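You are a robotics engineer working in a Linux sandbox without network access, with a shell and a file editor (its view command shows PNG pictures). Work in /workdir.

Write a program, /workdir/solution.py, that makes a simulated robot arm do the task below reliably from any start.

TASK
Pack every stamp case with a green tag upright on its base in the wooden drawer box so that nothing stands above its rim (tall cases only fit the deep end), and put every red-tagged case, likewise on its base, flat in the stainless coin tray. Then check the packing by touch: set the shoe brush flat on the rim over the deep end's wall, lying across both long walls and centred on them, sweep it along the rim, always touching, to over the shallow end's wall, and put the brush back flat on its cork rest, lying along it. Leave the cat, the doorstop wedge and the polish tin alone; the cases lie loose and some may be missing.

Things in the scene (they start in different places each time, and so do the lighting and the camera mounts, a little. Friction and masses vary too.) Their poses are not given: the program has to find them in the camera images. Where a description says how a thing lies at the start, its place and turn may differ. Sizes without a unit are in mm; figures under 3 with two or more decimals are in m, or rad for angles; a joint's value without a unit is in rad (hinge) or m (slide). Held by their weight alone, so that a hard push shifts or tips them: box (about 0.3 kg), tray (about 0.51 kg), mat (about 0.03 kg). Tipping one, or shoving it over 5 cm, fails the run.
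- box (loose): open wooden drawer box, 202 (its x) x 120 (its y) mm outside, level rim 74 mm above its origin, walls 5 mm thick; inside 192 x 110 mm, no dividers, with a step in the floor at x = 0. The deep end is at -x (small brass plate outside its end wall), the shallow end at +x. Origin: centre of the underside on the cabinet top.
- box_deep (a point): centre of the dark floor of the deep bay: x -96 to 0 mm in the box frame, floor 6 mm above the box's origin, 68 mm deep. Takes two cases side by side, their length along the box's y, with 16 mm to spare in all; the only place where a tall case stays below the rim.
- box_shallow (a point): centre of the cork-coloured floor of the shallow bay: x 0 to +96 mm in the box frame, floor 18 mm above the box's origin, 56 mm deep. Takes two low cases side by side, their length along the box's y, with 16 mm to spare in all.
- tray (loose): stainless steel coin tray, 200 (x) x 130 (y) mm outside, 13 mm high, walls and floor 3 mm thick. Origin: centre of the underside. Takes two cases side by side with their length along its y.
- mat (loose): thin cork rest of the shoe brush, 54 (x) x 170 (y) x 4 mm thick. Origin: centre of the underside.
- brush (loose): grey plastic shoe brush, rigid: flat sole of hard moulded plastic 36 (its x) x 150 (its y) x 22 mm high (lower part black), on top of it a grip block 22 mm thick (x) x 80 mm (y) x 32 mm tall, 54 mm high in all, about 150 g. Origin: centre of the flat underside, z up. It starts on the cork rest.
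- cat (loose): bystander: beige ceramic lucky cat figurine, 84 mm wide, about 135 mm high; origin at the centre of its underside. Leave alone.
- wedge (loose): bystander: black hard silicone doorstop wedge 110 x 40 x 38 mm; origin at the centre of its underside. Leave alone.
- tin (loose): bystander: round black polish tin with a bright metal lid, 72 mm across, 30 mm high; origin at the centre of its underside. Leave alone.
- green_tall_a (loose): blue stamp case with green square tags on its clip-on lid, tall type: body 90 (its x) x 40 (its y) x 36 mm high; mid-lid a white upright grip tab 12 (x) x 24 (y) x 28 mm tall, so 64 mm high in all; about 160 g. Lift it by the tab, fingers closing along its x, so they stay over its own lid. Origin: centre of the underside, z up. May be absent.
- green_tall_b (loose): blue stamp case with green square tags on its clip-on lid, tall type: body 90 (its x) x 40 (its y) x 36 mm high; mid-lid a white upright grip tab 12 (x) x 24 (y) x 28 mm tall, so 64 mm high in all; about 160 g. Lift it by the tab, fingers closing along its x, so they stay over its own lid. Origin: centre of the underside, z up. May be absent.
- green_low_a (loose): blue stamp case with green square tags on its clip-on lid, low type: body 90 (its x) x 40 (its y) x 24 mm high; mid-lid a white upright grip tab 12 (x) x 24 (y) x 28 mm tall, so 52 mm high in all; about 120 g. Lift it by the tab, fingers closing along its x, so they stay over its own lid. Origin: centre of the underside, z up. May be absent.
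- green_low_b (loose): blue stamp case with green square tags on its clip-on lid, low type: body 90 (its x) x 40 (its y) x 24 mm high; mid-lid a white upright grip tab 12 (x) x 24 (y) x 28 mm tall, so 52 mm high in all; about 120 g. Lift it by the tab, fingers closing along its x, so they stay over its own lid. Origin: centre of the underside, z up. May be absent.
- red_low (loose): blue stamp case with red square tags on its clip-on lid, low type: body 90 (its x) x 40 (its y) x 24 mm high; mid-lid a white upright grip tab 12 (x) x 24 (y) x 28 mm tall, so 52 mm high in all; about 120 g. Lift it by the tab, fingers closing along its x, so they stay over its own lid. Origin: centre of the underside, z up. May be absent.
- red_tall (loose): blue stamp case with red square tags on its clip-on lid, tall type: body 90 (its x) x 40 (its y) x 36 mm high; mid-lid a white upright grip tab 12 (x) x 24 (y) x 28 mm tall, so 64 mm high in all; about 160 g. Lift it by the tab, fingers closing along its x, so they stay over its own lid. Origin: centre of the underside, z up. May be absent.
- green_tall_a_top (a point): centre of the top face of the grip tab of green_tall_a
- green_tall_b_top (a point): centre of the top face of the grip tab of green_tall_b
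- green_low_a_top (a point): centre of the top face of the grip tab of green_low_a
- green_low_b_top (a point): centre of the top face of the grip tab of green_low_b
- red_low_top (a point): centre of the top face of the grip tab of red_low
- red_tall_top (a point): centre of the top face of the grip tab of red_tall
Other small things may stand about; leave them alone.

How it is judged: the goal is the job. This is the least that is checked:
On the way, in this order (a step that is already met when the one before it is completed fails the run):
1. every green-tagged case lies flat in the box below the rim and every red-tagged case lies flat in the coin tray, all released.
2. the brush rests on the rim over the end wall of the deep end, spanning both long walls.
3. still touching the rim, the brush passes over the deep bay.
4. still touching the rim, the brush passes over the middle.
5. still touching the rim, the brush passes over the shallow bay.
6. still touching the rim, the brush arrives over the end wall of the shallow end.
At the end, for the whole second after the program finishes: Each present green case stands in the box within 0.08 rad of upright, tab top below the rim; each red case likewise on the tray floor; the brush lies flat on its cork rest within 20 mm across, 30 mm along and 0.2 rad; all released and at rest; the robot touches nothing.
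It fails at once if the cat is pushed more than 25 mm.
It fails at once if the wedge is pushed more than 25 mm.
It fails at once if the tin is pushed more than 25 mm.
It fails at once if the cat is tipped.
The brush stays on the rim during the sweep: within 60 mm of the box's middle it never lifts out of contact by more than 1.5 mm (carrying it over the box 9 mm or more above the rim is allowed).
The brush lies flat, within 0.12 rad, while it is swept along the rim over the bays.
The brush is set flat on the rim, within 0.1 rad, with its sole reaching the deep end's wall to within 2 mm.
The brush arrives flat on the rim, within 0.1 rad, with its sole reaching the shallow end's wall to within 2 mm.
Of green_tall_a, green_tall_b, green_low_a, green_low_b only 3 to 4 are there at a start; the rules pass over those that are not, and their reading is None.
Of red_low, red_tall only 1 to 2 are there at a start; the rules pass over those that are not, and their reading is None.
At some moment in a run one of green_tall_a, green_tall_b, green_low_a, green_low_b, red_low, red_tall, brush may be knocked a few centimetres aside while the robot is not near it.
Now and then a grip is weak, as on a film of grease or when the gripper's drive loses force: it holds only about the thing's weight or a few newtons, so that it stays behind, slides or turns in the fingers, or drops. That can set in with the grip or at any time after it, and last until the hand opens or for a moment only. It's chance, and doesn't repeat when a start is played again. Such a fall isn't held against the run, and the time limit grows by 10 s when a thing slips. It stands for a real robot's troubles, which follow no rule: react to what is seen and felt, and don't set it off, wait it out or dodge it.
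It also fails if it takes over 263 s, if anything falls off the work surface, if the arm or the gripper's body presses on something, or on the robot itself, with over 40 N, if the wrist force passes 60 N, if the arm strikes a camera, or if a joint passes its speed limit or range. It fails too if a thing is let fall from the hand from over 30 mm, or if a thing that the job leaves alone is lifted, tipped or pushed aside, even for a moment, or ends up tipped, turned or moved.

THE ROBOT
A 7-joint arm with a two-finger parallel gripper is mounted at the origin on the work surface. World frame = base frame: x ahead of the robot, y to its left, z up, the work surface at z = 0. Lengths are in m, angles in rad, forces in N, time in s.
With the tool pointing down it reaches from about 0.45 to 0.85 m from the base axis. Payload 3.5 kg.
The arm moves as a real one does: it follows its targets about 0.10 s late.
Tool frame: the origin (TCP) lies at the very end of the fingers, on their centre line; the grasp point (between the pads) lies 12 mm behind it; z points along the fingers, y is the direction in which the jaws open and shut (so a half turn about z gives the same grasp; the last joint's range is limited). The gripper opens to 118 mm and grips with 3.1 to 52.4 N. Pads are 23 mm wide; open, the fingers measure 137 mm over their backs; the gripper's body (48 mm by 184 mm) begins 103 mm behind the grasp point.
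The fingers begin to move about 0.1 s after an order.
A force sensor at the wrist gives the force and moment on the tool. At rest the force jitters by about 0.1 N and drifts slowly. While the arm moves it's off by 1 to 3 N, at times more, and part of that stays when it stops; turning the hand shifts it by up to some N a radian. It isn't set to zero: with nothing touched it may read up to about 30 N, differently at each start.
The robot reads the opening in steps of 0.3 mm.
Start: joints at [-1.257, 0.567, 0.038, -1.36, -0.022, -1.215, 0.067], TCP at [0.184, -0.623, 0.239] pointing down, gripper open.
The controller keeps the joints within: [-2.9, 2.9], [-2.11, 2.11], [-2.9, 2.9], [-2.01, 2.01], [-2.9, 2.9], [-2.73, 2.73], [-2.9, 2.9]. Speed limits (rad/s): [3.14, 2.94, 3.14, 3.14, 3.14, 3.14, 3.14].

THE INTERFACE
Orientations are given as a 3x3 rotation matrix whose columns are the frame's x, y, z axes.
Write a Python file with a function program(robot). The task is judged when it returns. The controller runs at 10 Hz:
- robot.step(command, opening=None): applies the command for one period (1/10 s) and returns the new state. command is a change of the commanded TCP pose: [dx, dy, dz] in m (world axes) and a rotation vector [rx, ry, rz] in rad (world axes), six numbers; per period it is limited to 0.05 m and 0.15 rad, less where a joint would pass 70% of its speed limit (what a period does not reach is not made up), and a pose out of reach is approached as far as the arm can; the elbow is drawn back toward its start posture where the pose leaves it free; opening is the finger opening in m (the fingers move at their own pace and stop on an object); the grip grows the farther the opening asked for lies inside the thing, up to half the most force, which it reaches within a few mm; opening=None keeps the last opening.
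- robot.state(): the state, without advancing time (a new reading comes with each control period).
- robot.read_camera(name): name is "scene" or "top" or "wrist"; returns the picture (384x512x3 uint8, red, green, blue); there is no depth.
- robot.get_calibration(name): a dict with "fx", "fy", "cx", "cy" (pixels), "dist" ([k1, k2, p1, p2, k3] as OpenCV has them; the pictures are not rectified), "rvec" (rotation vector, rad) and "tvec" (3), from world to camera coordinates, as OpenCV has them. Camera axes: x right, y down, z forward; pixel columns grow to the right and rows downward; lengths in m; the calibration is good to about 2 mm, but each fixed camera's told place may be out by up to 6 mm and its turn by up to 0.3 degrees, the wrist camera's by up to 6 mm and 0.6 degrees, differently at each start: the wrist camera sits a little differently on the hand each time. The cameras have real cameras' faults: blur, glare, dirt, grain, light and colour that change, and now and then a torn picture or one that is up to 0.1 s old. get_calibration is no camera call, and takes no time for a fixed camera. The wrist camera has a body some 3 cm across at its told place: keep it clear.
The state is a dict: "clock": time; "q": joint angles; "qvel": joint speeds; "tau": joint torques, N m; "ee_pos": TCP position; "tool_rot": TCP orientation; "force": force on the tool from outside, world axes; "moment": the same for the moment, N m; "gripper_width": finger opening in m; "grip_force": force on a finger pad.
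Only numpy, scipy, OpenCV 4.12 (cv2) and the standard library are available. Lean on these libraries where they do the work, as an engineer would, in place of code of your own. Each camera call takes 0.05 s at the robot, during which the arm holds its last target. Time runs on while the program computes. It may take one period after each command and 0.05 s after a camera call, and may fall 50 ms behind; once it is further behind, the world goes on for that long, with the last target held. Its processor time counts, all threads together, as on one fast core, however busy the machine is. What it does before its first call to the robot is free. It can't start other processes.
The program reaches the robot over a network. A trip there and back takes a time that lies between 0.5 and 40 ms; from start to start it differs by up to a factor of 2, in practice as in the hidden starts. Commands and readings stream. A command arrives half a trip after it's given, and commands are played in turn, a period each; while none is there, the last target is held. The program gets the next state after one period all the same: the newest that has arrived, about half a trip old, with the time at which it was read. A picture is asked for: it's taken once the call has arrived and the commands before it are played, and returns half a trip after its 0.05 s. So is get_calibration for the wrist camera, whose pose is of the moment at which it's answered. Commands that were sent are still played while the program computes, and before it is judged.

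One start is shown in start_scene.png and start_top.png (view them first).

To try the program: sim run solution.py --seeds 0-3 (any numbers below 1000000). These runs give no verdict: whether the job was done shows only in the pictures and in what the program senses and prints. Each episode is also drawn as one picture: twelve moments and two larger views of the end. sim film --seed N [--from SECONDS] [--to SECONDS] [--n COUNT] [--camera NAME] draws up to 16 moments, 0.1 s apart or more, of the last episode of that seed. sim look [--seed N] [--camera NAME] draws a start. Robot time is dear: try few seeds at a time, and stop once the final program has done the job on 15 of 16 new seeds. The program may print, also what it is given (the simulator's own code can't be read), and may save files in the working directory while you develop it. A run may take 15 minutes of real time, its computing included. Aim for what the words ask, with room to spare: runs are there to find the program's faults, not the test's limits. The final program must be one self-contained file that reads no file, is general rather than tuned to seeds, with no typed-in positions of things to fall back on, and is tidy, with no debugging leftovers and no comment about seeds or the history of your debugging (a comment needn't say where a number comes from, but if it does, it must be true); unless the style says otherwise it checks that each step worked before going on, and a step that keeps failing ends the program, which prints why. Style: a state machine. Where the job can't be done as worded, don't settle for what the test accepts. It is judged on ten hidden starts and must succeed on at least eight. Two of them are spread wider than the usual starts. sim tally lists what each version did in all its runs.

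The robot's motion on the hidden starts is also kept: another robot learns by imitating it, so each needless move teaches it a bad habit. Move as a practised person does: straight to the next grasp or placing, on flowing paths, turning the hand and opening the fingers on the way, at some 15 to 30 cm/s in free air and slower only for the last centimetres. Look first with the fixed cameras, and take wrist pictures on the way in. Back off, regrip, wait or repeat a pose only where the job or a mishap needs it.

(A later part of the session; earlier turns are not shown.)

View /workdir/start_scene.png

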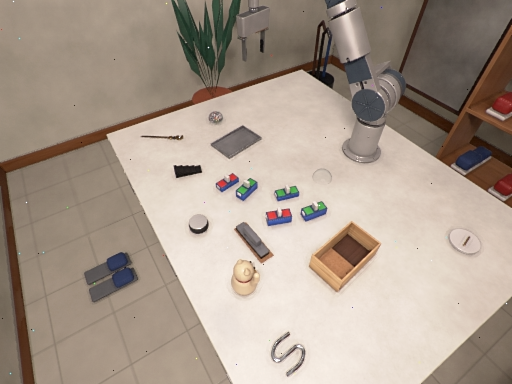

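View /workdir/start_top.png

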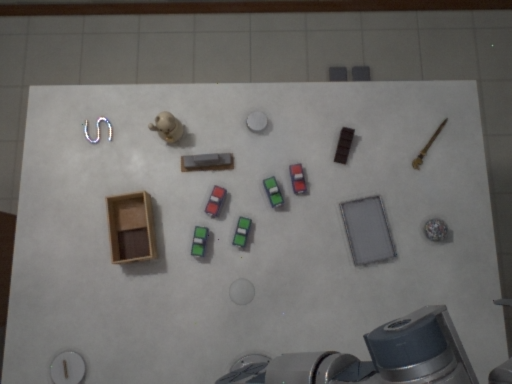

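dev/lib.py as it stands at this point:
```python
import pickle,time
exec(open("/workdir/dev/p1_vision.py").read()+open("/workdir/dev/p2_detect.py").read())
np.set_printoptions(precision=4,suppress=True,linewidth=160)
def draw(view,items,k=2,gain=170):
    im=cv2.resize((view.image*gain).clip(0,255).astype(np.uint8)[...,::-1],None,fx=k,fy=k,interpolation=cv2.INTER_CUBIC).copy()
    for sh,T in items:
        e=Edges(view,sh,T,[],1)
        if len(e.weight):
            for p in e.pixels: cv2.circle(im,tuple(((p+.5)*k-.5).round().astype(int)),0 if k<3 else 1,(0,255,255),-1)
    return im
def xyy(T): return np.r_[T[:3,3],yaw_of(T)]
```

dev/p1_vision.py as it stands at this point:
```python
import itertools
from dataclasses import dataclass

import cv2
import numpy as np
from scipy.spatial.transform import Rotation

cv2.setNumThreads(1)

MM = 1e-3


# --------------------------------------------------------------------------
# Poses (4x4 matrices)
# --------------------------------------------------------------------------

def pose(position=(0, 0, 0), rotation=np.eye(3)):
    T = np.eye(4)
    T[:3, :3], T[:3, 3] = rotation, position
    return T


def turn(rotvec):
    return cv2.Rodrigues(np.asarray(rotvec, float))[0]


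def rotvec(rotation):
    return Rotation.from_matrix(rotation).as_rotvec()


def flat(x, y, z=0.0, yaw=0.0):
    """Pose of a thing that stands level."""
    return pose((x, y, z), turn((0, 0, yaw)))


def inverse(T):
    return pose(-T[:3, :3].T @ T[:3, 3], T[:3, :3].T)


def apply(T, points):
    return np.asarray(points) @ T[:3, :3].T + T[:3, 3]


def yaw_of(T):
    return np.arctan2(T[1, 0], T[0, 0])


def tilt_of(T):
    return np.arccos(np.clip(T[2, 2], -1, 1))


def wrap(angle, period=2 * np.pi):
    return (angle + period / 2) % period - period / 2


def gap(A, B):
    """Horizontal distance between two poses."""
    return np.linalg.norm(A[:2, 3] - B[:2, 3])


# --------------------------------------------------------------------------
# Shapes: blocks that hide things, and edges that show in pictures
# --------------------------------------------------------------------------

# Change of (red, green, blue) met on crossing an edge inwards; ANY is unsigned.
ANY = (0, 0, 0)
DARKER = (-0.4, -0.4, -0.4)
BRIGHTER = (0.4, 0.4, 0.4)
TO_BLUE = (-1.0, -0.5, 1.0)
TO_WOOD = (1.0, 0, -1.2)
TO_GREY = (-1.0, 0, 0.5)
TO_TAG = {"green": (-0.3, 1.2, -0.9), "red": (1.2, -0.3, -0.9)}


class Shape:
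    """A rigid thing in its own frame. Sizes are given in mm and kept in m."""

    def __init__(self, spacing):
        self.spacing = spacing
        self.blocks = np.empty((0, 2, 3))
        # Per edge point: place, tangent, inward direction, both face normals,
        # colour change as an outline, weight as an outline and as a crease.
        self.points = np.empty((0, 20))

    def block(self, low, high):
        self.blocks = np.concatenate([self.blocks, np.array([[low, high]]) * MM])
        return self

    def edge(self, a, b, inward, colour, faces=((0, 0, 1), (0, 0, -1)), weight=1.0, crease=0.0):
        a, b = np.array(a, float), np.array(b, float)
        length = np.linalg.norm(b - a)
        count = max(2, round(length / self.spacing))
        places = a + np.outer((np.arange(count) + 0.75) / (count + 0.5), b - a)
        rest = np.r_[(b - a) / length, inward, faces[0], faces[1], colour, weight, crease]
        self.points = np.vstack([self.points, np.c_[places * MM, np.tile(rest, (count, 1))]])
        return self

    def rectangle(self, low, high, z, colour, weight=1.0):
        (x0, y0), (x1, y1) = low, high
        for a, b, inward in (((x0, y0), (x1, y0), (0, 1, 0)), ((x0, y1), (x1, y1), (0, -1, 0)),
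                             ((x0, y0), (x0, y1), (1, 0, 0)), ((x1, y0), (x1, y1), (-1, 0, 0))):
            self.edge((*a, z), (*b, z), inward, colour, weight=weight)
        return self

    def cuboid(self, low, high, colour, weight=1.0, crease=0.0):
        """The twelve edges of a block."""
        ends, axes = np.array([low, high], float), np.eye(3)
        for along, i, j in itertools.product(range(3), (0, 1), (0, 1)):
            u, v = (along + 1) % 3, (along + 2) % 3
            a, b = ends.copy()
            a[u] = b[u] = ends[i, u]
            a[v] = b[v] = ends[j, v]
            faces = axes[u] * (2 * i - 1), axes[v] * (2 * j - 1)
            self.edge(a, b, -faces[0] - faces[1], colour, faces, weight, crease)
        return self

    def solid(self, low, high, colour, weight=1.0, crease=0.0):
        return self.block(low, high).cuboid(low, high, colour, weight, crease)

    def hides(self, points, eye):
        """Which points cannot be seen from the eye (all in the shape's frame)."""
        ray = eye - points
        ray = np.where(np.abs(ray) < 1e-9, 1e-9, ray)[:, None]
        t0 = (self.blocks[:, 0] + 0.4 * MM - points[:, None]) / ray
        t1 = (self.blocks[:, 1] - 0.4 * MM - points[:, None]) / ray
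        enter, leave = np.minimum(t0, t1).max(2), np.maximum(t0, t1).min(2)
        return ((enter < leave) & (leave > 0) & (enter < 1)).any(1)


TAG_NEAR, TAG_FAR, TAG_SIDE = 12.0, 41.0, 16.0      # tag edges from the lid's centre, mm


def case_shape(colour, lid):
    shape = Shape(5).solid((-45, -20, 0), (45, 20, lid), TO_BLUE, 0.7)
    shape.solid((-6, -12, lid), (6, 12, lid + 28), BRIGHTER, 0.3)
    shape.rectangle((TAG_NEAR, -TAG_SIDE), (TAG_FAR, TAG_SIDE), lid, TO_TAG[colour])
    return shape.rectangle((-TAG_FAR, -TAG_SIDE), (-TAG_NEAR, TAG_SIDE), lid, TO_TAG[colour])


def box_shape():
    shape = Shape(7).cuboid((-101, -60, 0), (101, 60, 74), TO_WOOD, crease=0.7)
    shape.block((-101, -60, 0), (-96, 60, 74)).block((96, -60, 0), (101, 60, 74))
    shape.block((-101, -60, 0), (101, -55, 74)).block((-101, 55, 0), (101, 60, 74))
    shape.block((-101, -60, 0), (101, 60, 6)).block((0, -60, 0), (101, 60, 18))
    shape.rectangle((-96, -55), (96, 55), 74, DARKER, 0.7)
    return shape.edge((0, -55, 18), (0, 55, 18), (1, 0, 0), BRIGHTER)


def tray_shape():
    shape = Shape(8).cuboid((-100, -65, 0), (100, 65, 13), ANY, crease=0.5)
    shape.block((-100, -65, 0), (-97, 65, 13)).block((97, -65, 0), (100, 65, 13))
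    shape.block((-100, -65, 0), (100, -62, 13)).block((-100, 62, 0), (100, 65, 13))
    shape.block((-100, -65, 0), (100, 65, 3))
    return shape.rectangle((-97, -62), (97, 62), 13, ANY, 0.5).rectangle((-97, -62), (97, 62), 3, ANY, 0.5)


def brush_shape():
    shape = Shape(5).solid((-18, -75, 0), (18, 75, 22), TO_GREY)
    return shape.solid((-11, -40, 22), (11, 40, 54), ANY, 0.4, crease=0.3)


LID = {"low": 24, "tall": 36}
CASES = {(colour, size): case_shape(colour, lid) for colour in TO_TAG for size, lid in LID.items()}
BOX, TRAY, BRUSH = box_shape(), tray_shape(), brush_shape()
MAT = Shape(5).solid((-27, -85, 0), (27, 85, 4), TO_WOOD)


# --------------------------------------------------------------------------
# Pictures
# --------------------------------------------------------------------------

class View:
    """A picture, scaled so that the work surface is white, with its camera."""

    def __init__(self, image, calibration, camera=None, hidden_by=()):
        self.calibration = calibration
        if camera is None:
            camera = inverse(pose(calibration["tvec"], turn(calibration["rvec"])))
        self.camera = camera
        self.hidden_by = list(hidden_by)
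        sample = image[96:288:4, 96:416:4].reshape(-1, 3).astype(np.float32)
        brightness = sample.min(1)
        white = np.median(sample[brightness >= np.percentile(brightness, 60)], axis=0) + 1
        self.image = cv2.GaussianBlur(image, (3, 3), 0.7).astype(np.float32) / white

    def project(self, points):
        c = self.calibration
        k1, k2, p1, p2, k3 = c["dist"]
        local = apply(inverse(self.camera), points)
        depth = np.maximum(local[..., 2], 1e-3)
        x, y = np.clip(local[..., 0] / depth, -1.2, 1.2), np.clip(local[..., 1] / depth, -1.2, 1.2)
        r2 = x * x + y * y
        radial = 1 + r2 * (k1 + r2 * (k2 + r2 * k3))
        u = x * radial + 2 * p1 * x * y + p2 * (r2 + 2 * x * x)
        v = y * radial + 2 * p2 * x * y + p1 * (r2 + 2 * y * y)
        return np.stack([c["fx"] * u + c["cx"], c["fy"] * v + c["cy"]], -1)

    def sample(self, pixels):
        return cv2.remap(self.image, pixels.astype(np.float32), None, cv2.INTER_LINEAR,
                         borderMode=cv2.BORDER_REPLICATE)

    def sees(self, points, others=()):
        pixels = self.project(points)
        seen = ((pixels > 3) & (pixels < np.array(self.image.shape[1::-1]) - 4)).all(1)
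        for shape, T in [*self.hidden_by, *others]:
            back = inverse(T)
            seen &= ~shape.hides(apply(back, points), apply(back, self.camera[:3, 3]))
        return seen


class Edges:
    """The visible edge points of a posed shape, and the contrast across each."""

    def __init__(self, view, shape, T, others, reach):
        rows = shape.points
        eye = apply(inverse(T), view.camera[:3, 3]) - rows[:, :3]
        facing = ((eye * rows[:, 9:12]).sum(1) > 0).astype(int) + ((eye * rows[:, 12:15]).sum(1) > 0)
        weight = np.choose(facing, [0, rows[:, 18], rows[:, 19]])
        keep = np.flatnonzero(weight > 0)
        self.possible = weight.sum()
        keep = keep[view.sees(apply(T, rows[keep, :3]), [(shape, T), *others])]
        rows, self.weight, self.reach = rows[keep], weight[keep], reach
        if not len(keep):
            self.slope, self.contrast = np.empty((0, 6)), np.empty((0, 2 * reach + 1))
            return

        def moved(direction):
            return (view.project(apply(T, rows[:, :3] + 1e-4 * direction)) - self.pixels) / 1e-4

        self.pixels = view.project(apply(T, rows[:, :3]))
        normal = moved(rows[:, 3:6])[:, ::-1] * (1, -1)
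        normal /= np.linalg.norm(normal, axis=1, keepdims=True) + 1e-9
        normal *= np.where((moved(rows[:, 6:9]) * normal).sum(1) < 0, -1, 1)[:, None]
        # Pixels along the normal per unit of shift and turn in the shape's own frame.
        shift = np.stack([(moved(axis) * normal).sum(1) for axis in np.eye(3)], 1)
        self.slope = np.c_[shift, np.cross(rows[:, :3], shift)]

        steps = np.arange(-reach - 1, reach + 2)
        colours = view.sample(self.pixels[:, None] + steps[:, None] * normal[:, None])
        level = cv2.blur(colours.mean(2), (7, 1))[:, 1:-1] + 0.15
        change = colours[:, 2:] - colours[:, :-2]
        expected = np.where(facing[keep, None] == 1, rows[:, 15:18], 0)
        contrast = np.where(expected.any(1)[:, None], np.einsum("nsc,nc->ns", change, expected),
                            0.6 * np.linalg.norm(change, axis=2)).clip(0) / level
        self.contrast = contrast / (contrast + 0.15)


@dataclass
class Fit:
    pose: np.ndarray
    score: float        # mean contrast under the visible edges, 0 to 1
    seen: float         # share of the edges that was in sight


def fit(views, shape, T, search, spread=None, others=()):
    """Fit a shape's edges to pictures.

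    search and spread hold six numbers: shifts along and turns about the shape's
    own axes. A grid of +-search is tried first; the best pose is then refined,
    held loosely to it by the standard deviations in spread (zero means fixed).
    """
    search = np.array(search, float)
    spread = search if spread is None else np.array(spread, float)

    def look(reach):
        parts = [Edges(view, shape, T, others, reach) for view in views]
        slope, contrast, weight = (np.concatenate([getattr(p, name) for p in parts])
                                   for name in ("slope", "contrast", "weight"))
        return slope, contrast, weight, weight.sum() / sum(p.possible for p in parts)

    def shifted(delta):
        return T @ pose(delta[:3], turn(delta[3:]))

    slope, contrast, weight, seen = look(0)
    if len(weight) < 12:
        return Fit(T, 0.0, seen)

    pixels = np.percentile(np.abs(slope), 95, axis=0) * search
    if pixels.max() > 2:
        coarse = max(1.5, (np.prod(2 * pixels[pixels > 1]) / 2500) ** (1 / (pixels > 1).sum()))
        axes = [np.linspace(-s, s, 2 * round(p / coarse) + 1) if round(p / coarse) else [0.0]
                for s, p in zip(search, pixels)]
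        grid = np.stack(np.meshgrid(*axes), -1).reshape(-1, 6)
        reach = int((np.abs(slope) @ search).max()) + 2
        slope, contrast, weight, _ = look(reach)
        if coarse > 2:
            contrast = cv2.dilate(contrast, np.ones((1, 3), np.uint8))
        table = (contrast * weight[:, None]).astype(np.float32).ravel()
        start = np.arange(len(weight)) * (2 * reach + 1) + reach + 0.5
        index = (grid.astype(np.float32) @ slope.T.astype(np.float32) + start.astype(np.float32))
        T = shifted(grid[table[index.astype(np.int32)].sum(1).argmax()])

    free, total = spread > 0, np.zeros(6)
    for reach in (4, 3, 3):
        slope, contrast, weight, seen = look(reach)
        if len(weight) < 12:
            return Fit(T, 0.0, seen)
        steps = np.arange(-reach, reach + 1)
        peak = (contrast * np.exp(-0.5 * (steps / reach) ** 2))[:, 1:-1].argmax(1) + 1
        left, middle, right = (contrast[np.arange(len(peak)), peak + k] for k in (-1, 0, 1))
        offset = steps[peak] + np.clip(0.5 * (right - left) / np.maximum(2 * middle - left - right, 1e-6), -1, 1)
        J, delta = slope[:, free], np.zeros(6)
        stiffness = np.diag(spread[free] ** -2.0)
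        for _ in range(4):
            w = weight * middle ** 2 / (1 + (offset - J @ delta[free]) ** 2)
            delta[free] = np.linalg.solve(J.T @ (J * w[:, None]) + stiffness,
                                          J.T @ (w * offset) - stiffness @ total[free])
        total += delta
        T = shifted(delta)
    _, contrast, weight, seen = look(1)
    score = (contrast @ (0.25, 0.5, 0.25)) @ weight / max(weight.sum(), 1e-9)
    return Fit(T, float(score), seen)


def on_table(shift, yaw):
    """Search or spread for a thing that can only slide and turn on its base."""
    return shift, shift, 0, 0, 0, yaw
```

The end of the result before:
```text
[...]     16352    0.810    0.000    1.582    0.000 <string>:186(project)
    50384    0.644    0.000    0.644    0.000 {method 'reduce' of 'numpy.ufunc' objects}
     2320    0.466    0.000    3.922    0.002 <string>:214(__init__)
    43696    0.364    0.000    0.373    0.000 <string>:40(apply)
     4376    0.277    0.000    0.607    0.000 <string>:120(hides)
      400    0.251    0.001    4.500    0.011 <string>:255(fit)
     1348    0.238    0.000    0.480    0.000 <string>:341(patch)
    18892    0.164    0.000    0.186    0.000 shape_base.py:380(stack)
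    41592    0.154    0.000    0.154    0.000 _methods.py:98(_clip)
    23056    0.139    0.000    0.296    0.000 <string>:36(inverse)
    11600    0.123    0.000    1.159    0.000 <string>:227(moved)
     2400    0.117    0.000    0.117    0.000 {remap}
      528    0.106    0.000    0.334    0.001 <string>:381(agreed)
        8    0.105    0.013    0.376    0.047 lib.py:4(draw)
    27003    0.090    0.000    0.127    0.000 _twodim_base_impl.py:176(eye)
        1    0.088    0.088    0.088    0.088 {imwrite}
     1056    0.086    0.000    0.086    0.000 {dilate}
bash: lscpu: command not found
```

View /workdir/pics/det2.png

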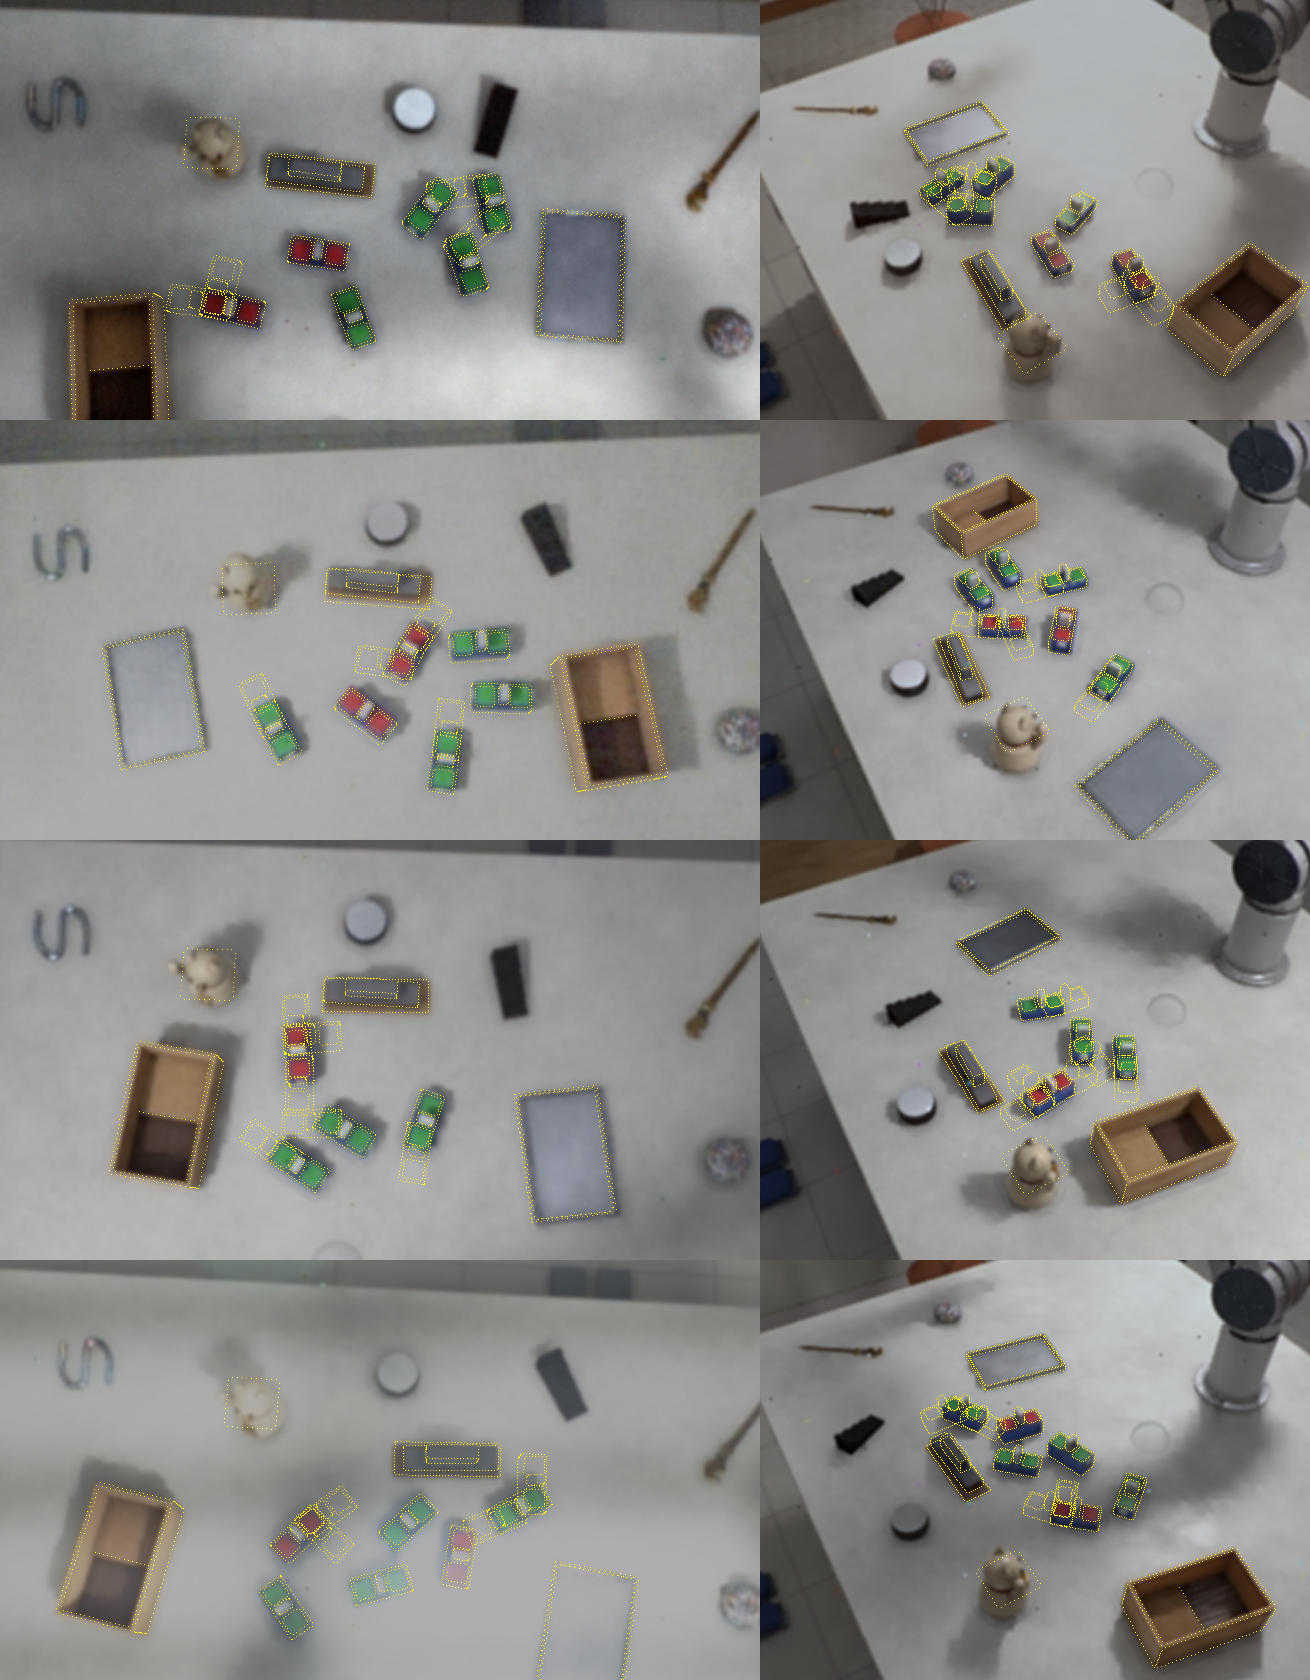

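```bash
cd /workdir/dev; python3 - <<'E'
s=open("p1_vision.py").read()
s=s.replace('''        self.camera = camera
''','''        self.camera, self.to_camera = camera, inverse(camera)
''').replace("apply(inverse(self.camera), points)","apply(self.to_camera, points)")
a=s.index("        def moved(direction)");b=s.index("        self.slope = np.c_[shift")
s=s[:a]+'''        nudges = np.zeros((6, len(rows), 3))
        nudges[1], nudges[2], nudges[3:] = rows[:, 3:6], rows[:, 6:9], np.eye(3)[:, None]
        pixels = view.project(apply(T, rows[:, :3] + 1e-4 * nudges))
        self.pixels, moved = pixels[0], (pixels[1:] - pixels[0]) / 1e-4
        normal = moved[0, :, ::-1] * (1, -1)
        normal /= np.linalg.norm(normal, axis=1, keepdims=True) + 1e-9
        normal *= np.where((moved[1] * normal).sum(1) < 0, -1, 1)[:, None]
        self.rows,self.normal=rows,normal #DEV
        # Pixels along the normal per unit of shift and turn in the shape's own frame.
        shift = (moved[2:] * normal).sum(2).T
'''+s[b:]
open("p1_vision.py","w").write(s)
E
cat > t2.py <<'E'
from lib import *
from scipy.optimize import least_squares
log,pics=pickle.load(open("../data/ex.pkl","rb"));P={p[0]:p for p in pics}
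tool=lambda s:pose(s["ee_pos"],s["tool_rot"])
c=P["start"][2];HE0=inverse(tool(P["start"][3]))@inverse(pose(c["tvec"],turn(c["rvec"])))
def fingers(w):
    return Shape(5).block((-14,w/2-1,-120),(14,w/2+12,1)).block((-14,-w/2-12,-120),(14,-w/2+1,1))
objs={"box":(BOX,flat(.543,.27,0,-.17),["heldbox","heldbox2","brushbox"]),
"a":(("green","low"),flat(.4811,.1219,0,1.946),["case16","heldbox","heldbox2"]),
"b":(("green","tall"),flat(.4134,-.1727,0,.02),["case16","case10","case4","lift","tray"]),
"c":(("green","tall"),flat(.5897,.0461,0,.206),["case16","case10","case4","heldbox2","brush12","brush3","brushlift"]),
"d":(("green","low"),flat(.54,-.0558,0,.4986),["case16","case10","case4"]),
"e":(("red","low"),flat(.5628,-.1728,0,2.0667),["case16","case10","lift","tray"])}
X={k:v[1] for k,v in objs.items()};HE=HE0.copy()
def view(n,HE):
    s=P[n][3];hb=[(fingers(s["gripper_width"]*1e3),tool(s))]
    if n in("lift","heldbox","heldbox2"):hb.append((CASES["green","low"],tool(s)@pose((0,0,.0435),np.array([[0,1,0],[1,0,0],[0,0,-1.]]))))
    if n=="brushbox":hb.append((BRUSH,tool(s)@pose((0,0,.03),np.array([[0,1,0],[1,0,0],[0,0,-1.]]))))
    return View(P[n][1],c,tool(s)@HE,hb)
for it in range(5):
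    obs=[]
    for k,(sh,_,ns) in objs.items():
        sh=CASES.get(sh,sh)
        for n in ns:
            v=view(n,HE);f=fit([v],sh,X[k],(.01,.01,0,0,0,.08) if it<2 else (.001,.001,0,0,0,.01),(.01,.01,.003,0,0,.05))
            e=Edges(v,sh,f.pose,[],3);pk=e.contrast[:,1:-1].argmax(1)+1;i=np.arange(len(pk));l,m,r=(e.contrast[i,pk+j] for j in(-1,0,1))
            off=pk-3+np.clip(.5*(r-l)/np.maximum(2*m-l-r,1e-6),-1,1)
            obs.append((k,n,e.rows,e.normal,(e.pixels*e.normal).sum(1)+off,m*np.sqrt(e.weight),v,e))
            if it==4:print(k,n,xyy(f.pose)-xyy(X[k]),round(f.score,2))
    K=list(X)
    def res(x,split=False):
        H=HE@pose(x[:3],turn(x[3:6]));o=[]
        for k,n,rows,nr,t,w,v,e in obs:
            j=6+3*K.index(k);v.to_camera=inverse(tool(P[n][3])@H)
            o.append(((v.project(apply(X[k]@flat(x[j],x[j+1],0,x[j+2]),rows[:,:3]))*nr).sum(1)-t)*(1 if split else w))
        return o if split else np.concatenate(o)
    r=least_squares(res,np.zeros(6+3*len(K)),loss="cauchy",f_scale=.5,x_scale=1e-3);x=r.x
    R=res(x,True)
    HE=HE@pose(x[:3],turn(x[3:6]))
    for j,k in enumerate(K):X[k]=X[k]@flat(x[6+3*j],x[7+3*j],0,x[8+3*j])
    print(HE[:3,3]-HE0[:3,3],np.degrees(rotvec(HE[:3,:3]@HE0[:3,:3].T)),r.cost)
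acc={}
for (k,n,rows,nr,t,w,v,e),rr in zip(obs,R):
    if k=="box":continue
    for row,q,sl in zip(rows,rr,e.slope):
        ax=1-int(abs(row[4])>.5) 
        if abs(row[5])>.5 or abs(sl[ax])<300:continue
        acc.setdefault((ax,round(abs(row[ax])*1e3,1),row[2]>0.01),[]).append(-q/sl[ax]*np.sign(row[ax])*1e3)
for k in sorted(acc):print(k,len(acc[k]),np.median(acc[k]).round(2))
pickle.dump((HE,HE0),open("../data/he.pkl","wb"))
# finger corners read off the enlarged start picture
from numpy.linalg import norm
def back(u,v,axis,val,H=HE):
    K_=np.array([[c["fx"],0,c["cx"]],[0,c["fy"],c["cy"]],[0,0,1]]);p=cv2.undistortPoints(np.array([[[u,v]]],float),K_,c["dist"]).ravel()
    d=H[:3,:3]@[*p,1];return (H[:3,3]+d*(val-H[axis,3])/d[axis])*1e3
z=lambda a,b,x0:((a+.5)/4-.5+x0,(b+.5)/4-.5+220)
for a,b in[(560,45),(576,155),(392,406),(360,265)]:print("Lpad",back(*z(a,b,0),1,-.059))
for a,b in[(877,52),(869,165),(970,413),(1000,270)]:print("Rpad",back(*z(a-768,b,300),1,.059))
for a,b in[(515,39),(545,39),(12,497),(560,45),(350,262)]:print("Lf",back(*z(a,b,0),0,.0115))
for a,b in[(932,44),(897,44),(1247,502),(877,52),(1012,265)]:print("Rf",back(*z(a-768,b,300),0,.0115))
for a,b in[(372,410),(255,573)]:print("Lb",back(*z(a,b,0),0,-.0115))
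for a,b in[(997,417),(1068,573)]:print("Rb",back(*z(a-768,b,300),0,-.0115))
E
OMP_NUM_THREADS=1 python3 t2.py
```

```text
[ 0.0044 -0.0022 -0.0022] [0.0059 0.1433 0.5028] 211.51230304360504
[ 0.0044 -0.0023 -0.0023] [-0.0258  0.147   0.5181] 214.0690133669215
[ 0.0044 -0.0023 -0.0024] [-0.0297  0.1457  0.5171] 214.32408524041819
[ 0.0044 -0.0023 -0.0023] [-0.0277  0.1461  0.5175] 214.06368679976265
box heldbox [-0.      0.0004  0.0009  0.0011] 0.52
box heldbox2 [ 0.0001 -0.0007  0.0005  0.0013] 0.37
box brushbox [ 0.0003 -0.0001 -0.0003  0.0016] 0.56
a case16 [-0.0009  0.0037 -0.0032  0.0034] 0.57
a heldbox [-0.0016 -0.0017 -0.0039  0.0037] 0.59
a heldbox2 [-0.0031 -0.0022 -0.0037  0.0048] 0.63
b case16 [-0.002  -0.0003 -0.0042 -0.0091] 0.65
b case10 [-0.002  -0.0006 -0.0036 -0.0079] 0.64
b case4 [-0.0021 -0.0011 -0.0025  0.0144] 0.6
b lift [-0.0019 -0.001  -0.004  -0.0096] 0.64
b tray [-0.0027  0.004  -0.0052 -0.0228] 0.56
c case16 [ 0.0003  0.0024 -0.0022 -0.0014] 0.5
c case10 [ 0.0004  0.0021 -0.0014 -0.0028] 0.45
c case4 [ 0.0011  0.0035 -0.0022  0.0012] 0.4
c heldbox2 [-0.0012 -0.0048 -0.0037  0.0032] 0.62
c brush12 [-0.0014 -0.0002 -0.004  -0.0039] 0.57
c brush3 [-0.0015  0.0012 -0.0025 -0.0035] 0.56
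c brushlift [-0.0016  0.0007 -0.0039 -0.0033] 0.57
d case16 [-0.0008  0.0006 -0.0048  0.0027] 0.63
d case10 [-0.0004  0.0006 -0.0042  0.0011] 0.62
d case4 [-0.0002  0.0009 -0.0026 -0.0002] 0.55
e case16 [-0.0003 -0.0001 -0.0039  0.0028] 0.71
e case10 [ 0.0002 -0.0004 -0.0033  0.0025] 0.71
e lift [ 0.0001 -0.0009 -0.0036  0.0028] 0.7
e tray [-0.0017  0.0046 -0.0061 -0.0016] 0.61
[ 0.0044 -0.0023 -0.0023] [-0.0276  0.1463  0.5179] 214.22764237703996
(0, np.float64(6.0), np.True_) 205 -0.54
(0, np.float64(12.0), np.True_) 185 -0.01
(0, np.float64(41.0), np.True_) 236 -0.37
(0, np.float64(45.0), np.False_) 104 -0.29
(0, np.float64(45.0), np.True_) 210 -0.48
(1, np.float64(12.0), np.True_) 85 -0.62
(1, np.float64(16.0), np.True_) 457 -0.72
(1, np.float64(20.0), np.False_) 359 -1.12
(1, np.float64(20.0), np.True_) 327 -0.45
Lpad [ 13.1315 -59.      -7.067 ]
Lpad [ -6.2818 -59.      -6.1755]
Lpad [ -6.0568 -59.     -67.2134]
Lpad [ 12.9914 -59.     -68.3322]
Rpad [ 7.6323 59.      0.5043]
Rpad [-13.2031  59.       1.4401]
Rpad [-14.8824  59.     -58.6436]
Rpad [  8.6313  59.     -64.1089]
Lf [ 11.5    -68.8393  -0.5537]
Lf [ 11.5    -63.9363  -0.6247]
Lf [  11.5     -71.867  -100.7218]
Lf [ 11.5    -60.5941  -3.1527]
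Lf [ 11.5    -61.8926 -65.367 ]
Rf [11.5    66.1061 -5.6305]
Rf [11.5    60.6515 -5.4531]
Rf [  11.5      67.2074 -102.9704]
Rf [11.5    56.8576 -8.5055]
Rf [ 11.5     58.9952 -67.6161]
Lb [-11.5    -65.3036 -60.9976]
Lb [-11.5    -64.7205 -85.5663]
Rb [-11.5     60.5008 -63.6403]
Rb [-11.5     60.513  -86.8632]
```

```bash
cd /workdir/dev; sed -i 's/cv2.blur(colours.mean(2), (7, 1))/cv2.blur(colours.mean(2), (21, 1))/' p1_vision.py; OMP_NUM_THREADS=1 python3 t2.py | head -42 | tail -39
cat > t3.py <<'E'
from lib import *
from scipy.optimize import least_squares
tool=lambda s:pose(s["ee_pos"],s["tool_rot"])
HEt,HE0=pickle.load(open("../data/he.pkl","rb"))
log,pics=pickle.load(open("../data/ex.pkl","rb"))
data=[]
for i in range(12):
    d=pickle.load(open(f"../data/g{i}.pkl","rb"));data.append((i,d["wrist"][0],d["wrist_cal"],d["state"]["gripper_width"]*1e3))
for p in pics:
    if p[0] in("tray","case16","case10","brush12","heldbox"):data.append((4,p[1],p[2],p[3]["gripper_width"]*1e3))
names="px py pz0 pz1 pt fx fy fz".split();g=np.array([11.5,0,-2,-63,3.2,11.5,9,-1.])
def hand(g,w):
    px,py,pz0,pz1,pt,fx,fy,fz=g;s=Shape(1e9);h=w/2
    def E(a,b,inw,n):
        a,b=np.array(a),np.array(b)
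        for k in range(n): s.edge(a+(b-a)*k/n,a+(b-a)*(k+1)/n,inw,DARKER)
    for q in(1,-1):
        E((-px,q*(h+py),pz0),(px,q*(h+py),pz0),(0,q,0),5)
        E((-px,q*(h+py),pz0),(-px,q*(h+py),pz1),(0,q,0),8)
        E((-px,q*(h+py),pz1),(-px,q*(h+pt),pz1),(0,0,1),1)
        E((-px,q*(h+pt),pz1),(px,q*(h+pt),pz1),(0,-q,0),4)
        E((fx,q*(h+fy),fz),(fx,q*(h+fy),-95),(0,-q,0),12)
        E((fx,q*(h+pt),fz),(fx,q*(h+fy),fz),(0,0,-1),2)
        E((-fx,q*(h+pt),pz1-3),(-fx,q*(h+pt),-85),(0,q,0),4)
    s.points[:,9:12]=(0,0,-1);s.points[:,12:15]=(0,0,1)
    return s
H={i:HE0.copy() for i in range(12)}
piv=pose(HE0[:3,3])
for it in range(5):
    obs=[]
    for i,im,c,w in data:
        sh=hand(g,w)
        if it<2 and w>100:
            s2=hand(g,w);s2.points[:,:3]-=HE0[:3,3]
            f=fit([View(im,c,HE0)],s2,piv,(.008,.008,.008,0,0,0),(.004,.004,.004,.007,.007,.007));H[i]=piv@inverse(f.pose)@HE0
        v=View(im,c,H[i]);e=Edges(v,sh,np.eye(4),[],3)
        idx=[np.argmin(np.abs(sh.points-r).sum(1)) for r in e.rows]
        pk=e.contrast[:,1:-1].argmax(1)+1;j=np.arange(len(pk));l,m,r=(e.contrast[j,pk+k] for k in(-1,0,1))
        off=pk-3+np.clip(.5*(r-l)/np.maximum(2*m-l-r,1e-6),-1,1)
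        obs.append((i,w,idx,e.normal,(e.pixels*e.normal).sum(1)+off,m,v))
    def mk(x,i):
        d=x[8+6*i:14+6*i]*1e-3;return pose(HE0[:3,3]+d[:3],turn(d[3:])@HE0[:3,:3])
    cache={}
    def res(x):
        o=[]
        for i,w,idx,n,t,m,v in obs:
            k=(tuple(x[:8]),w)
            if k not in cache:cache[k]=hand(x[:8],w).points[:,:3]
            v.to_camera=inverse(mk(x,i));o.append(((v.project(cache[k][idx])*n).sum(1)-t)*m)
        return np.r_[np.concatenate(o),(x[8:].reshape(-1,6)/[3,3,3,5,5,5]).ravel()*.15,(x[0]-11.5)*.1]
    x0=np.r_[g,np.concatenate([np.r_[H[i][:3,3]-HE0[:3,3],rotvec(H[i][:3,:3]@HE0[:3,:3].T)]*1e3 for i in range(12)])]
    r=least_squares(res,x0,loss="cauchy",f_scale=.4,max_nfev=15);g=r.x[:8];H={i:mk(r.x,i) for i in range(12)};print(dict(zip(names,g.round(2).tolist())),r.cost)
print(r.x[8:].reshape(-1,6).round(1),r.x[8:].reshape(-1,6).mean(0));print("bundle",(HEt[:3,3]-HE0[:3,3])*1e3,rotvec(HEt[:3,:3]@HE0[:3,:3].T)*1e3)
cv2.imwrite("../pics/w.png",np.vstack([draw(View(im,c,H[i]),[(hand(g,w),np.eye(4))],3)[640:] for i,im,c,w in (data[1],data[4],data[12])]))
E
OMP_NUM_THREADS=1 python3 t3.py
```

View /workdir/pics/w.png

```text
[ 0.0044 -0.0022 -0.0022] [-0.0088  0.143   0.5132] 206.06745076192232
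box heldbox [-0.      0.0004  0.0009  0.001 ] 0.52
box heldbox2 [ 0.0002 -0.0006  0.0005  0.0005] 0.38
box brushbox [ 0.0002 -0.0001 -0.0002  0.0017] 0.56
a case16 [-0.0007  0.0032 -0.0027  0.0031] 0.57
a heldbox [-0.0015 -0.0015 -0.0037  0.0016] 0.59
a heldbox2 [-0.0027 -0.0019 -0.0031  0.0016] 0.63
b case16 [-0.0019 -0.0003 -0.0038 -0.009 ] 0.65
b case10 [-0.002  -0.0007 -0.0034 -0.0075] 0.63
b case4 [-0.0021 -0.001  -0.0025  0.0088] 0.6
b lift [-0.0018 -0.001  -0.0037 -0.0095] 0.64
b tray [-0.0023  0.0036 -0.0045 -0.0216] 0.55
c case16 [ 0.0002  0.0023 -0.0022  0.0018] 0.5
c case10 [ 0.0003  0.0019 -0.0012 -0.0014] 0.45
c case4 [ 0.0009  0.0032 -0.0021  0.0018] 0.4
c heldbox2 [-0.001  -0.0044 -0.0032  0.0022] 0.62
c brush12 [-0.0014 -0.0002 -0.0039 -0.0037] 0.57
c brush3 [-0.0014  0.0011 -0.0022 -0.0022] 0.56
c brushlift [-0.0016  0.0008 -0.0038 -0.0027] 0.57
d case16 [-0.0008  0.0006 -0.0045  0.0025] 0.63
d case10 [-0.0004  0.0005 -0.004   0.0007] 0.62
d case4 [-0.0002  0.0008 -0.0024 -0.0013] 0.55
e case16 [-0.0003 -0.0001 -0.0037  0.0022] 0.71
e case10 [ 0.0002 -0.0004 -0.0034  0.0015] 0.71
e lift [ 0.0001 -0.0009 -0.0036  0.002 ] 0.7
e tray [-0.0016  0.0042 -0.0057 -0.0014] 0.61
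[ 0.0044 -0.0022 -0.0022] [-0.009   0.1424  0.5136] 206.22375714684824
(0, np.float64(6.0), np.True_) 204 -0.73
(0, np.float64(12.0), np.True_) 185 0.04
(0, np.float64(41.0), np.True_) 237 -0.43
(0, np.float64(45.0), np.False_) 104 -0.22
(0, np.float64(45.0), np.True_) 210 -0.42
(1, np.float64(12.0), np.True_) 85 -0.76
(1, np.float64(16.0), np.True_) 457 -0.8
(1, np.float64(20.0), np.False_) 359 -0.91
(1, np.float64(20.0), np.True_) 327 -0.38
Lpad [ 13.0474 -59.      -6.7737]
Lpad [ -6.389  -59.      -5.8795]
Lpad [ -6.1852 -59.     -66.9537]
{'px': 9.6, 'py': 0.18, 'pz0': 7.58, 'pz1': -53.56, 'pt': 2.7, 'fx': 10.74, 'fy': 10.23, 'fz': 12.33} 68.97348360887095
{'px': 9.41, 'py': 0.15, 'pz0': 3.74, 'pz1': -57.59, 'pt': 2.69, 'fx': 10.59, 'fy': 10.62, 'fz': 9.28} 72.39587350202538
{'px': 9.41, 'py': 0.15, 'pz0': -0.51, 'pz1': -61.78, 'pt': 2.69, 'fx': 10.59, 'fy': 10.59, 'fz': 4.96} 75.03184144204691
{'px': 9.46, 'py': 0.16, 'pz0': -0.42, 'pz1': -61.7, 'pt': 2.69, 'fx': 10.61, 'fy': 10.54, 'fz': 4.89} 74.51073827063931
{'px': 9.46, 'py': 0.16, 'pz0': -0.22, 'pz1': -61.5, 'pt': 2.7, 'fx': 10.62, 'fy': 10.54, 'fz': 5.09} 74.44568472303953
[[  1.   -4.1   1.5 -10.5  22.6   0.5]
 [ -0.    2.3   0.5  -5.2  23.4  -2. ]
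 [ -2.4  -2.2   2.3  -7.7  21.7  -2.3]
 [ -3.3  -1.4  -4.7  -4.8  21.7   2.7]
 [  2.   -1.6  -1.1   2.4  23.4  -5.1]
 [ -5.3  -3.3  -2.2  -3.3  14.8  -7.1]
 [ -1.9  -3.4   4.2  -5.6  22.1   0.3]
 [ -2.2   0.8   1.   -1.6  24.5   2.7]
 [ -0.3   0.8   1.2   1.7  19.7  -8.3]
 [ -1.   -3.5   2.1  -0.9  12.8  -2. ]
 [  1.7   1.3  -2.9  -9.5  19.2  -2.8]
 [  2.6  -1.9  -2.4   6.2  21.9  -2.9]] [-0.7629 -1.3565 -0.0339 -3.2478 20.6496 -2.2   ]
bundle [ 4.4332 -2.1742 -2.2267] [-0.1579  2.4858  8.9639]
```

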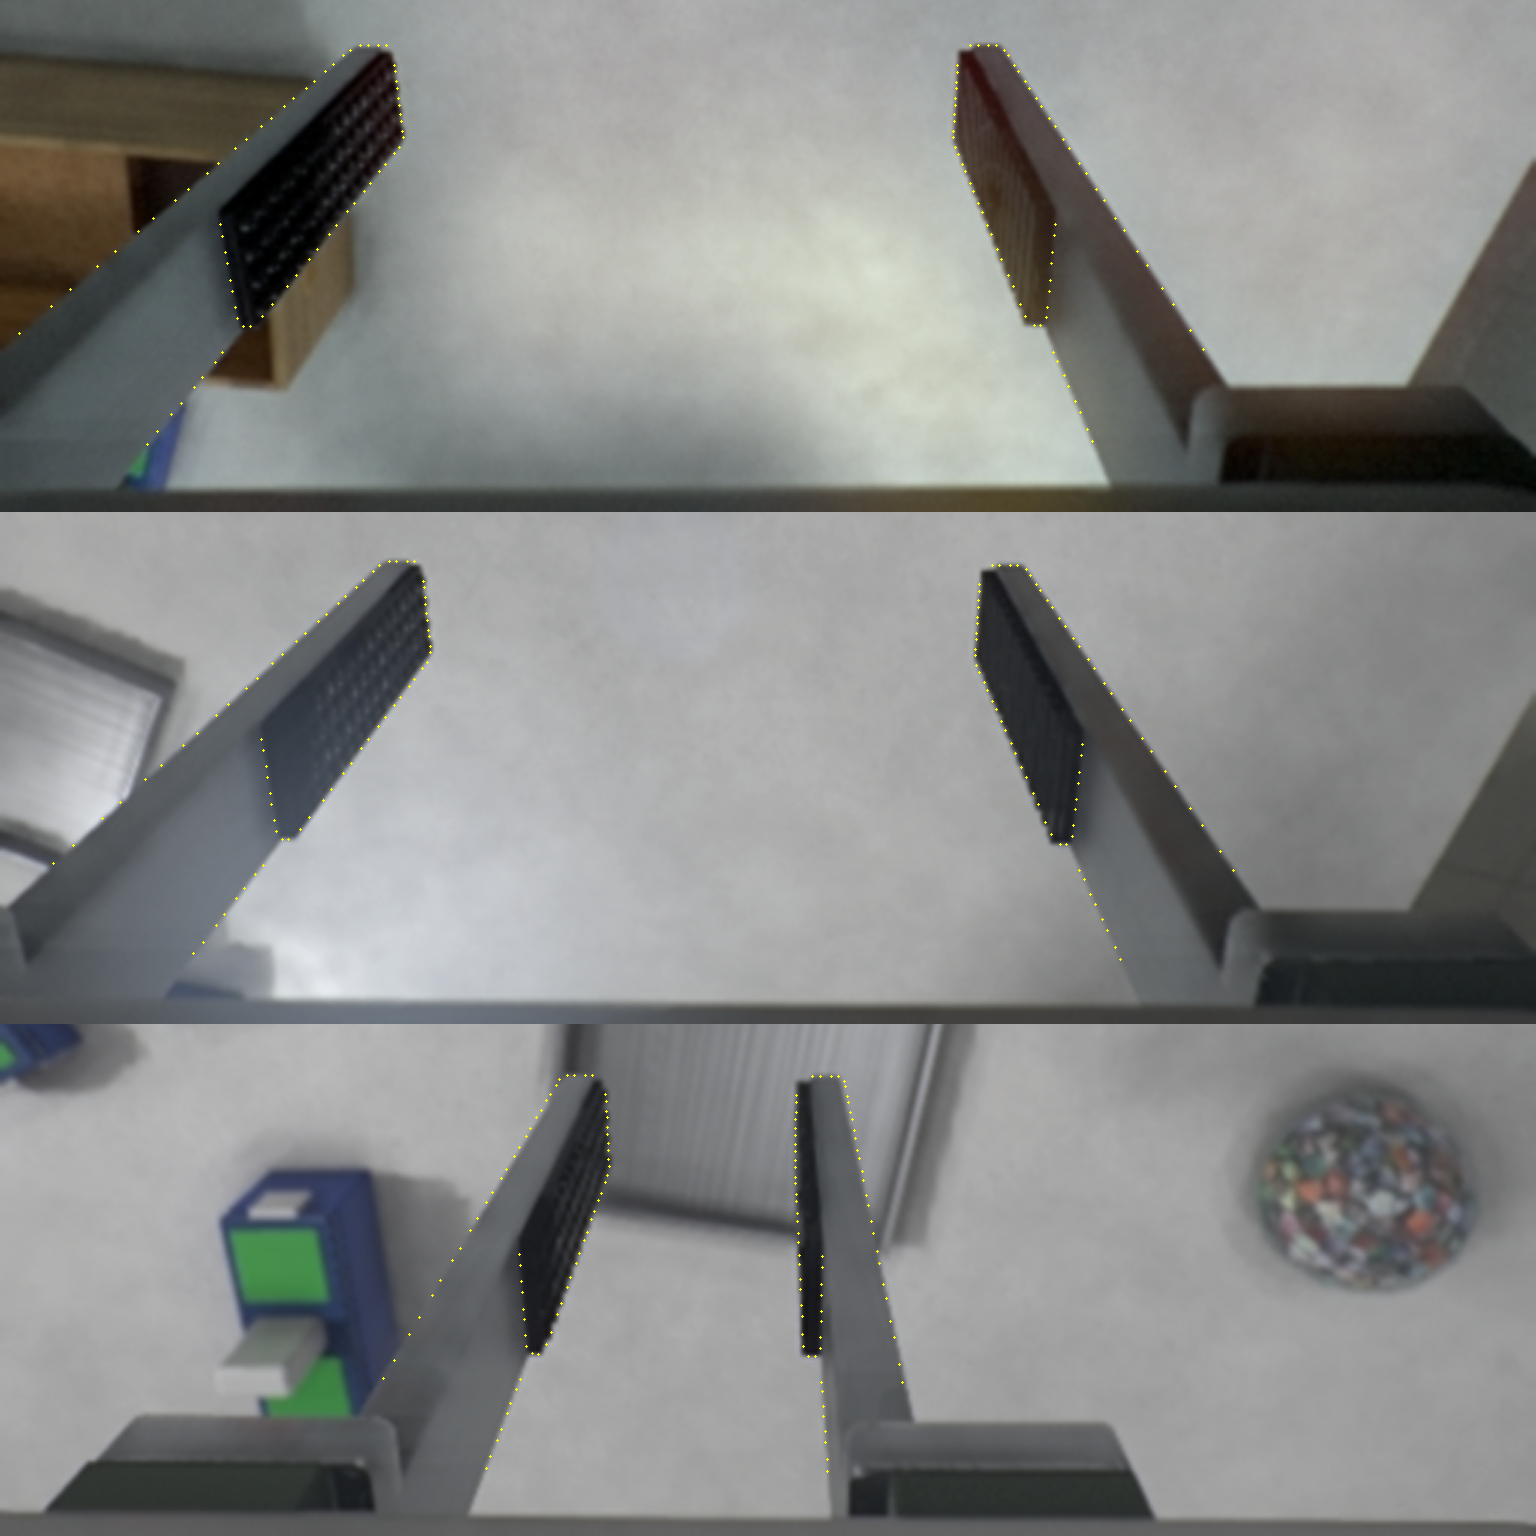

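```bash
cd /workdir/dev; python3 - <<'E'
s=open("p1_vision.py").read()
s=s.replace("12.0, 41.0, 16.0","12.0, 40.6, 15.2").replace("solid((-45, -20, 0), (45, 20, lid), TO_BLUE","solid((-44.6, -19.5, 0), (44.6, 19.5, lid), TO_BLUE").replace("solid((-6, -12, lid), (6, 12, lid + 28)","solid((-5.5, -11.5, lid), (5.5, 11.5, lid + 28)")
open("p1_vision.py","w").write(s)
s=open("t3.py").read()
s=s.replace('fx fy fz".split();g=np.array([11.5,0,-2,-63,3.2,11.5,9,-1.])','fx fy fz fx1 fy1 px1 bx bx1".split();g=np.array([9.5,0,-2,-63,2.7,11.5,9.5,0.,11.5,10.5,9.5,11,11]);G0=g.copy()')
s=s.replace("fx,fy,fz=g","fx,fy,fz,fx1,fy1,px1,bx,bx1=g")
s=s.replace("(-px,q*(h+py),pz1),(0,q,0),8","(-px1,q*(h+py),pz1),(0,q,0),8").replace("E((-px,q*(h+py),pz1),(-px,q*(h+pt),pz1)","E((-px1,q*(h+py),pz1),(-px1,q*(h+pt),pz1)").replace("E((-px,q*(h+pt),pz1),(px,","E((-px1,q*(h+pt),pz1),(px1,")
s=s.replace("(fx,q*(h+fy),-95)","(fx1,q*(h+fy1),-95)").replace("E((-fx,q*(h+pt),pz1-3),(-fx,","E((-bx,q*(h+pt),pz1-3),(-bx1,")
s=s.replace("x[8+6*i:14+6*i]","x[13+6*i:19+6*i]").replace("[:8]","[:13]").replace("x[8:]","x[13:]").replace("(x[0]-11.5)*.1]","(x[:13]-G0)*.03,np.tile(x[13:].reshape(-1,6).mean(0)*[.1,0,.1,0,.1,0],200)]")
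open("t3.py","w").write(s)
E
OMP_NUM_THREADS=1 python3 t2.py | head -40 | tail -36;OMP_NUM_THREADS=1 python3 t3.py
```

```text
box heldbox [-0.0001  0.0003 -0.0001 -0.0003] 0.53
box heldbox2 [ 0.0002 -0.0005 -0.0002  0.0004] 0.38
box brushbox [ 0.0004 -0.0001 -0.0005  0.0014] 0.57
a case16 [ 0.0001  0.0007 -0.0006  0.0029] 0.57
a heldbox [-0.001  -0.0006 -0.0022 -0.0002] 0.6
a heldbox2 [-0.0011 -0.0011 -0.0017 -0.0004] 0.64
b case16 [-0.0009  0.0002 -0.002  -0.0024] 0.65
b case10 [-0.0011 -0.0004 -0.0019 -0.0023] 0.64
b case4 [-0.0006 -0.0004 -0.0004  0.0092] 0.61
b lift [-0.0008 -0.0006 -0.0018 -0.0027] 0.64
b tray [-0.0012  0.0018 -0.0024 -0.0036] 0.57
c case16 [ 0.0001  0.0012 -0.0011  0.0006] 0.51
c case10 [ 0.      0.0005 -0.0002 -0.0043] 0.47
c case4 [ 0.0003  0.0013 -0.0009 -0.0023] 0.42
c heldbox2 [-0.0005 -0.0018 -0.0014 -0.0031] 0.62
c brush12 [-0.0007 -0.0004 -0.0024 -0.0029] 0.58
c brush3 [-0.0011  0.0007 -0.0016 -0.0014] 0.57
c brushlift [-0.0009  0.0006 -0.0022 -0.002 ] 0.58
d case16 [-0.0005  0.0008 -0.0023  0.0002] 0.64
d case10 [-0.0002  0.0004 -0.0021 -0.0005] 0.63
d case4 [-0.0001  0.0004 -0.0012  0.0002] 0.56
e case16 [-0.0002  0.0003 -0.0012  0.0001] 0.72
e case10 [ 0.     -0.0001 -0.0008  0.0001] 0.72
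e lift [ 0.0001 -0.0005 -0.0009  0.0009] 0.71
e tray [-0.0006  0.0017 -0.0022 -0.0006] 0.62
[ 0.0047 -0.0007 -0.001 ] [0.251  0.0446 0.6135] 108.32684858067228
(0, np.float64(5.5), np.True_) 204 -0.37
(0, np.float64(12.0), np.True_) 187 -0.0
(0, np.float64(40.6), np.True_) 236 -0.36
(0, np.float64(44.6), np.False_) 105 -0.04
(0, np.float64(44.6), np.True_) 209 -0.2
(1, np.float64(11.5), np.True_) 83 -0.22
(1, np.float64(15.2), np.True_) 456 -0.1
(1, np.float64(19.5), np.False_) 359 -0.44
(1, np.float64(19.5), np.True_) 333 0.03
Lpad [ 12.6311 -59.      -4.8661]
{'px': 11.35, 'py': -0.01, 'pz0': -2.57, 'pz1': -62.98, 'pt': 2.82, 'fx': 8.67, 'fy': 9.41, 'fz': 0.66, 'fx1': 9.09, 'fy1': 11.1, 'px1': 11.52, 'bx': 12.24, 'bx1': 12.21} 50.25931281143282
{'px': 11.31, 'py': -0.03, 'pz0': -2.6, 'pz1': -62.99, 'pt': 2.8, 'fx': 8.66, 'fy': 9.42, 'fz': 0.75, 'fx1': 9.07, 'fy1': 11.12, 'px1': 11.54, 'bx': 12.21, 'bx1': 12.18} 60.558145099926826
{'px': 11.31, 'py': -0.02, 'pz0': -2.6, 'pz1': -62.98, 'pt': 2.8, 'fx': 8.66, 'fy': 9.42, 'fz': 0.75, 'fx1': 9.08, 'fy1': 11.12, 'px1': 11.54, 'bx': 12.22, 'bx1': 12.18} 60.622222235486106
{'px': 11.32, 'py': -0.02, 'pz0': -2.59, 'pz1': -62.99, 'pt': 2.8, 'fx': 8.66, 'fy': 9.42, 'fz': 0.74, 'fx1': 9.07, 'fy1': 11.12, 'px1': 11.54, 'bx': 12.22, 'bx1': 12.18} 60.70258361352631
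{'px': 11.32, 'py': -0.02, 'pz0': -2.59, 'pz1': -62.98, 'pt': 2.81, 'fx': 8.66, 'fy': 9.42, 'fz': 0.75, 'fx1': 9.08, 'fy1': 11.11, 'px1': 11.54, 'bx': 12.22, 'bx1': 12.18} 60.69360430941098
[[ 2.  -3.7  1.7 -8.9  0.6  1.4]
 [ 0.5  3.2  0.5 -1.5  4.   1. ]
 [-1.8 -1.6  2.3 -4.9  1.5  0. ]
 [-2.4 -0.8 -4.8 -2.4  1.2  4.4]
 [ 3.4 -1.4 -0.8  4.  -0.8 -4.9]
 [-5.1 -2.5 -2.5  0.5 -2.3 -5.3]
 [-1.2 -2.8  4.3 -3.6  1.   2.2]
 [-1.5  1.5  1.   1.3  4.1  5.3]
 [ 0.3  1.5  1.2  4.6 -0.3 -5.6]
 [-0.3 -2.9  2.1  1.9 -7.3  0.2]
 [ 2.6  2.2 -2.8 -6.2 -1.9  0.7]
 [ 3.5 -1.3 -2.2  8.5  0.4 -1. ]] [ 0.0045 -0.714  -0.0009 -0.569   0.0123 -0.1278]
bundle [ 4.6841 -0.7381 -1.0302] [ 4.3812  0.7792 10.7073]
```

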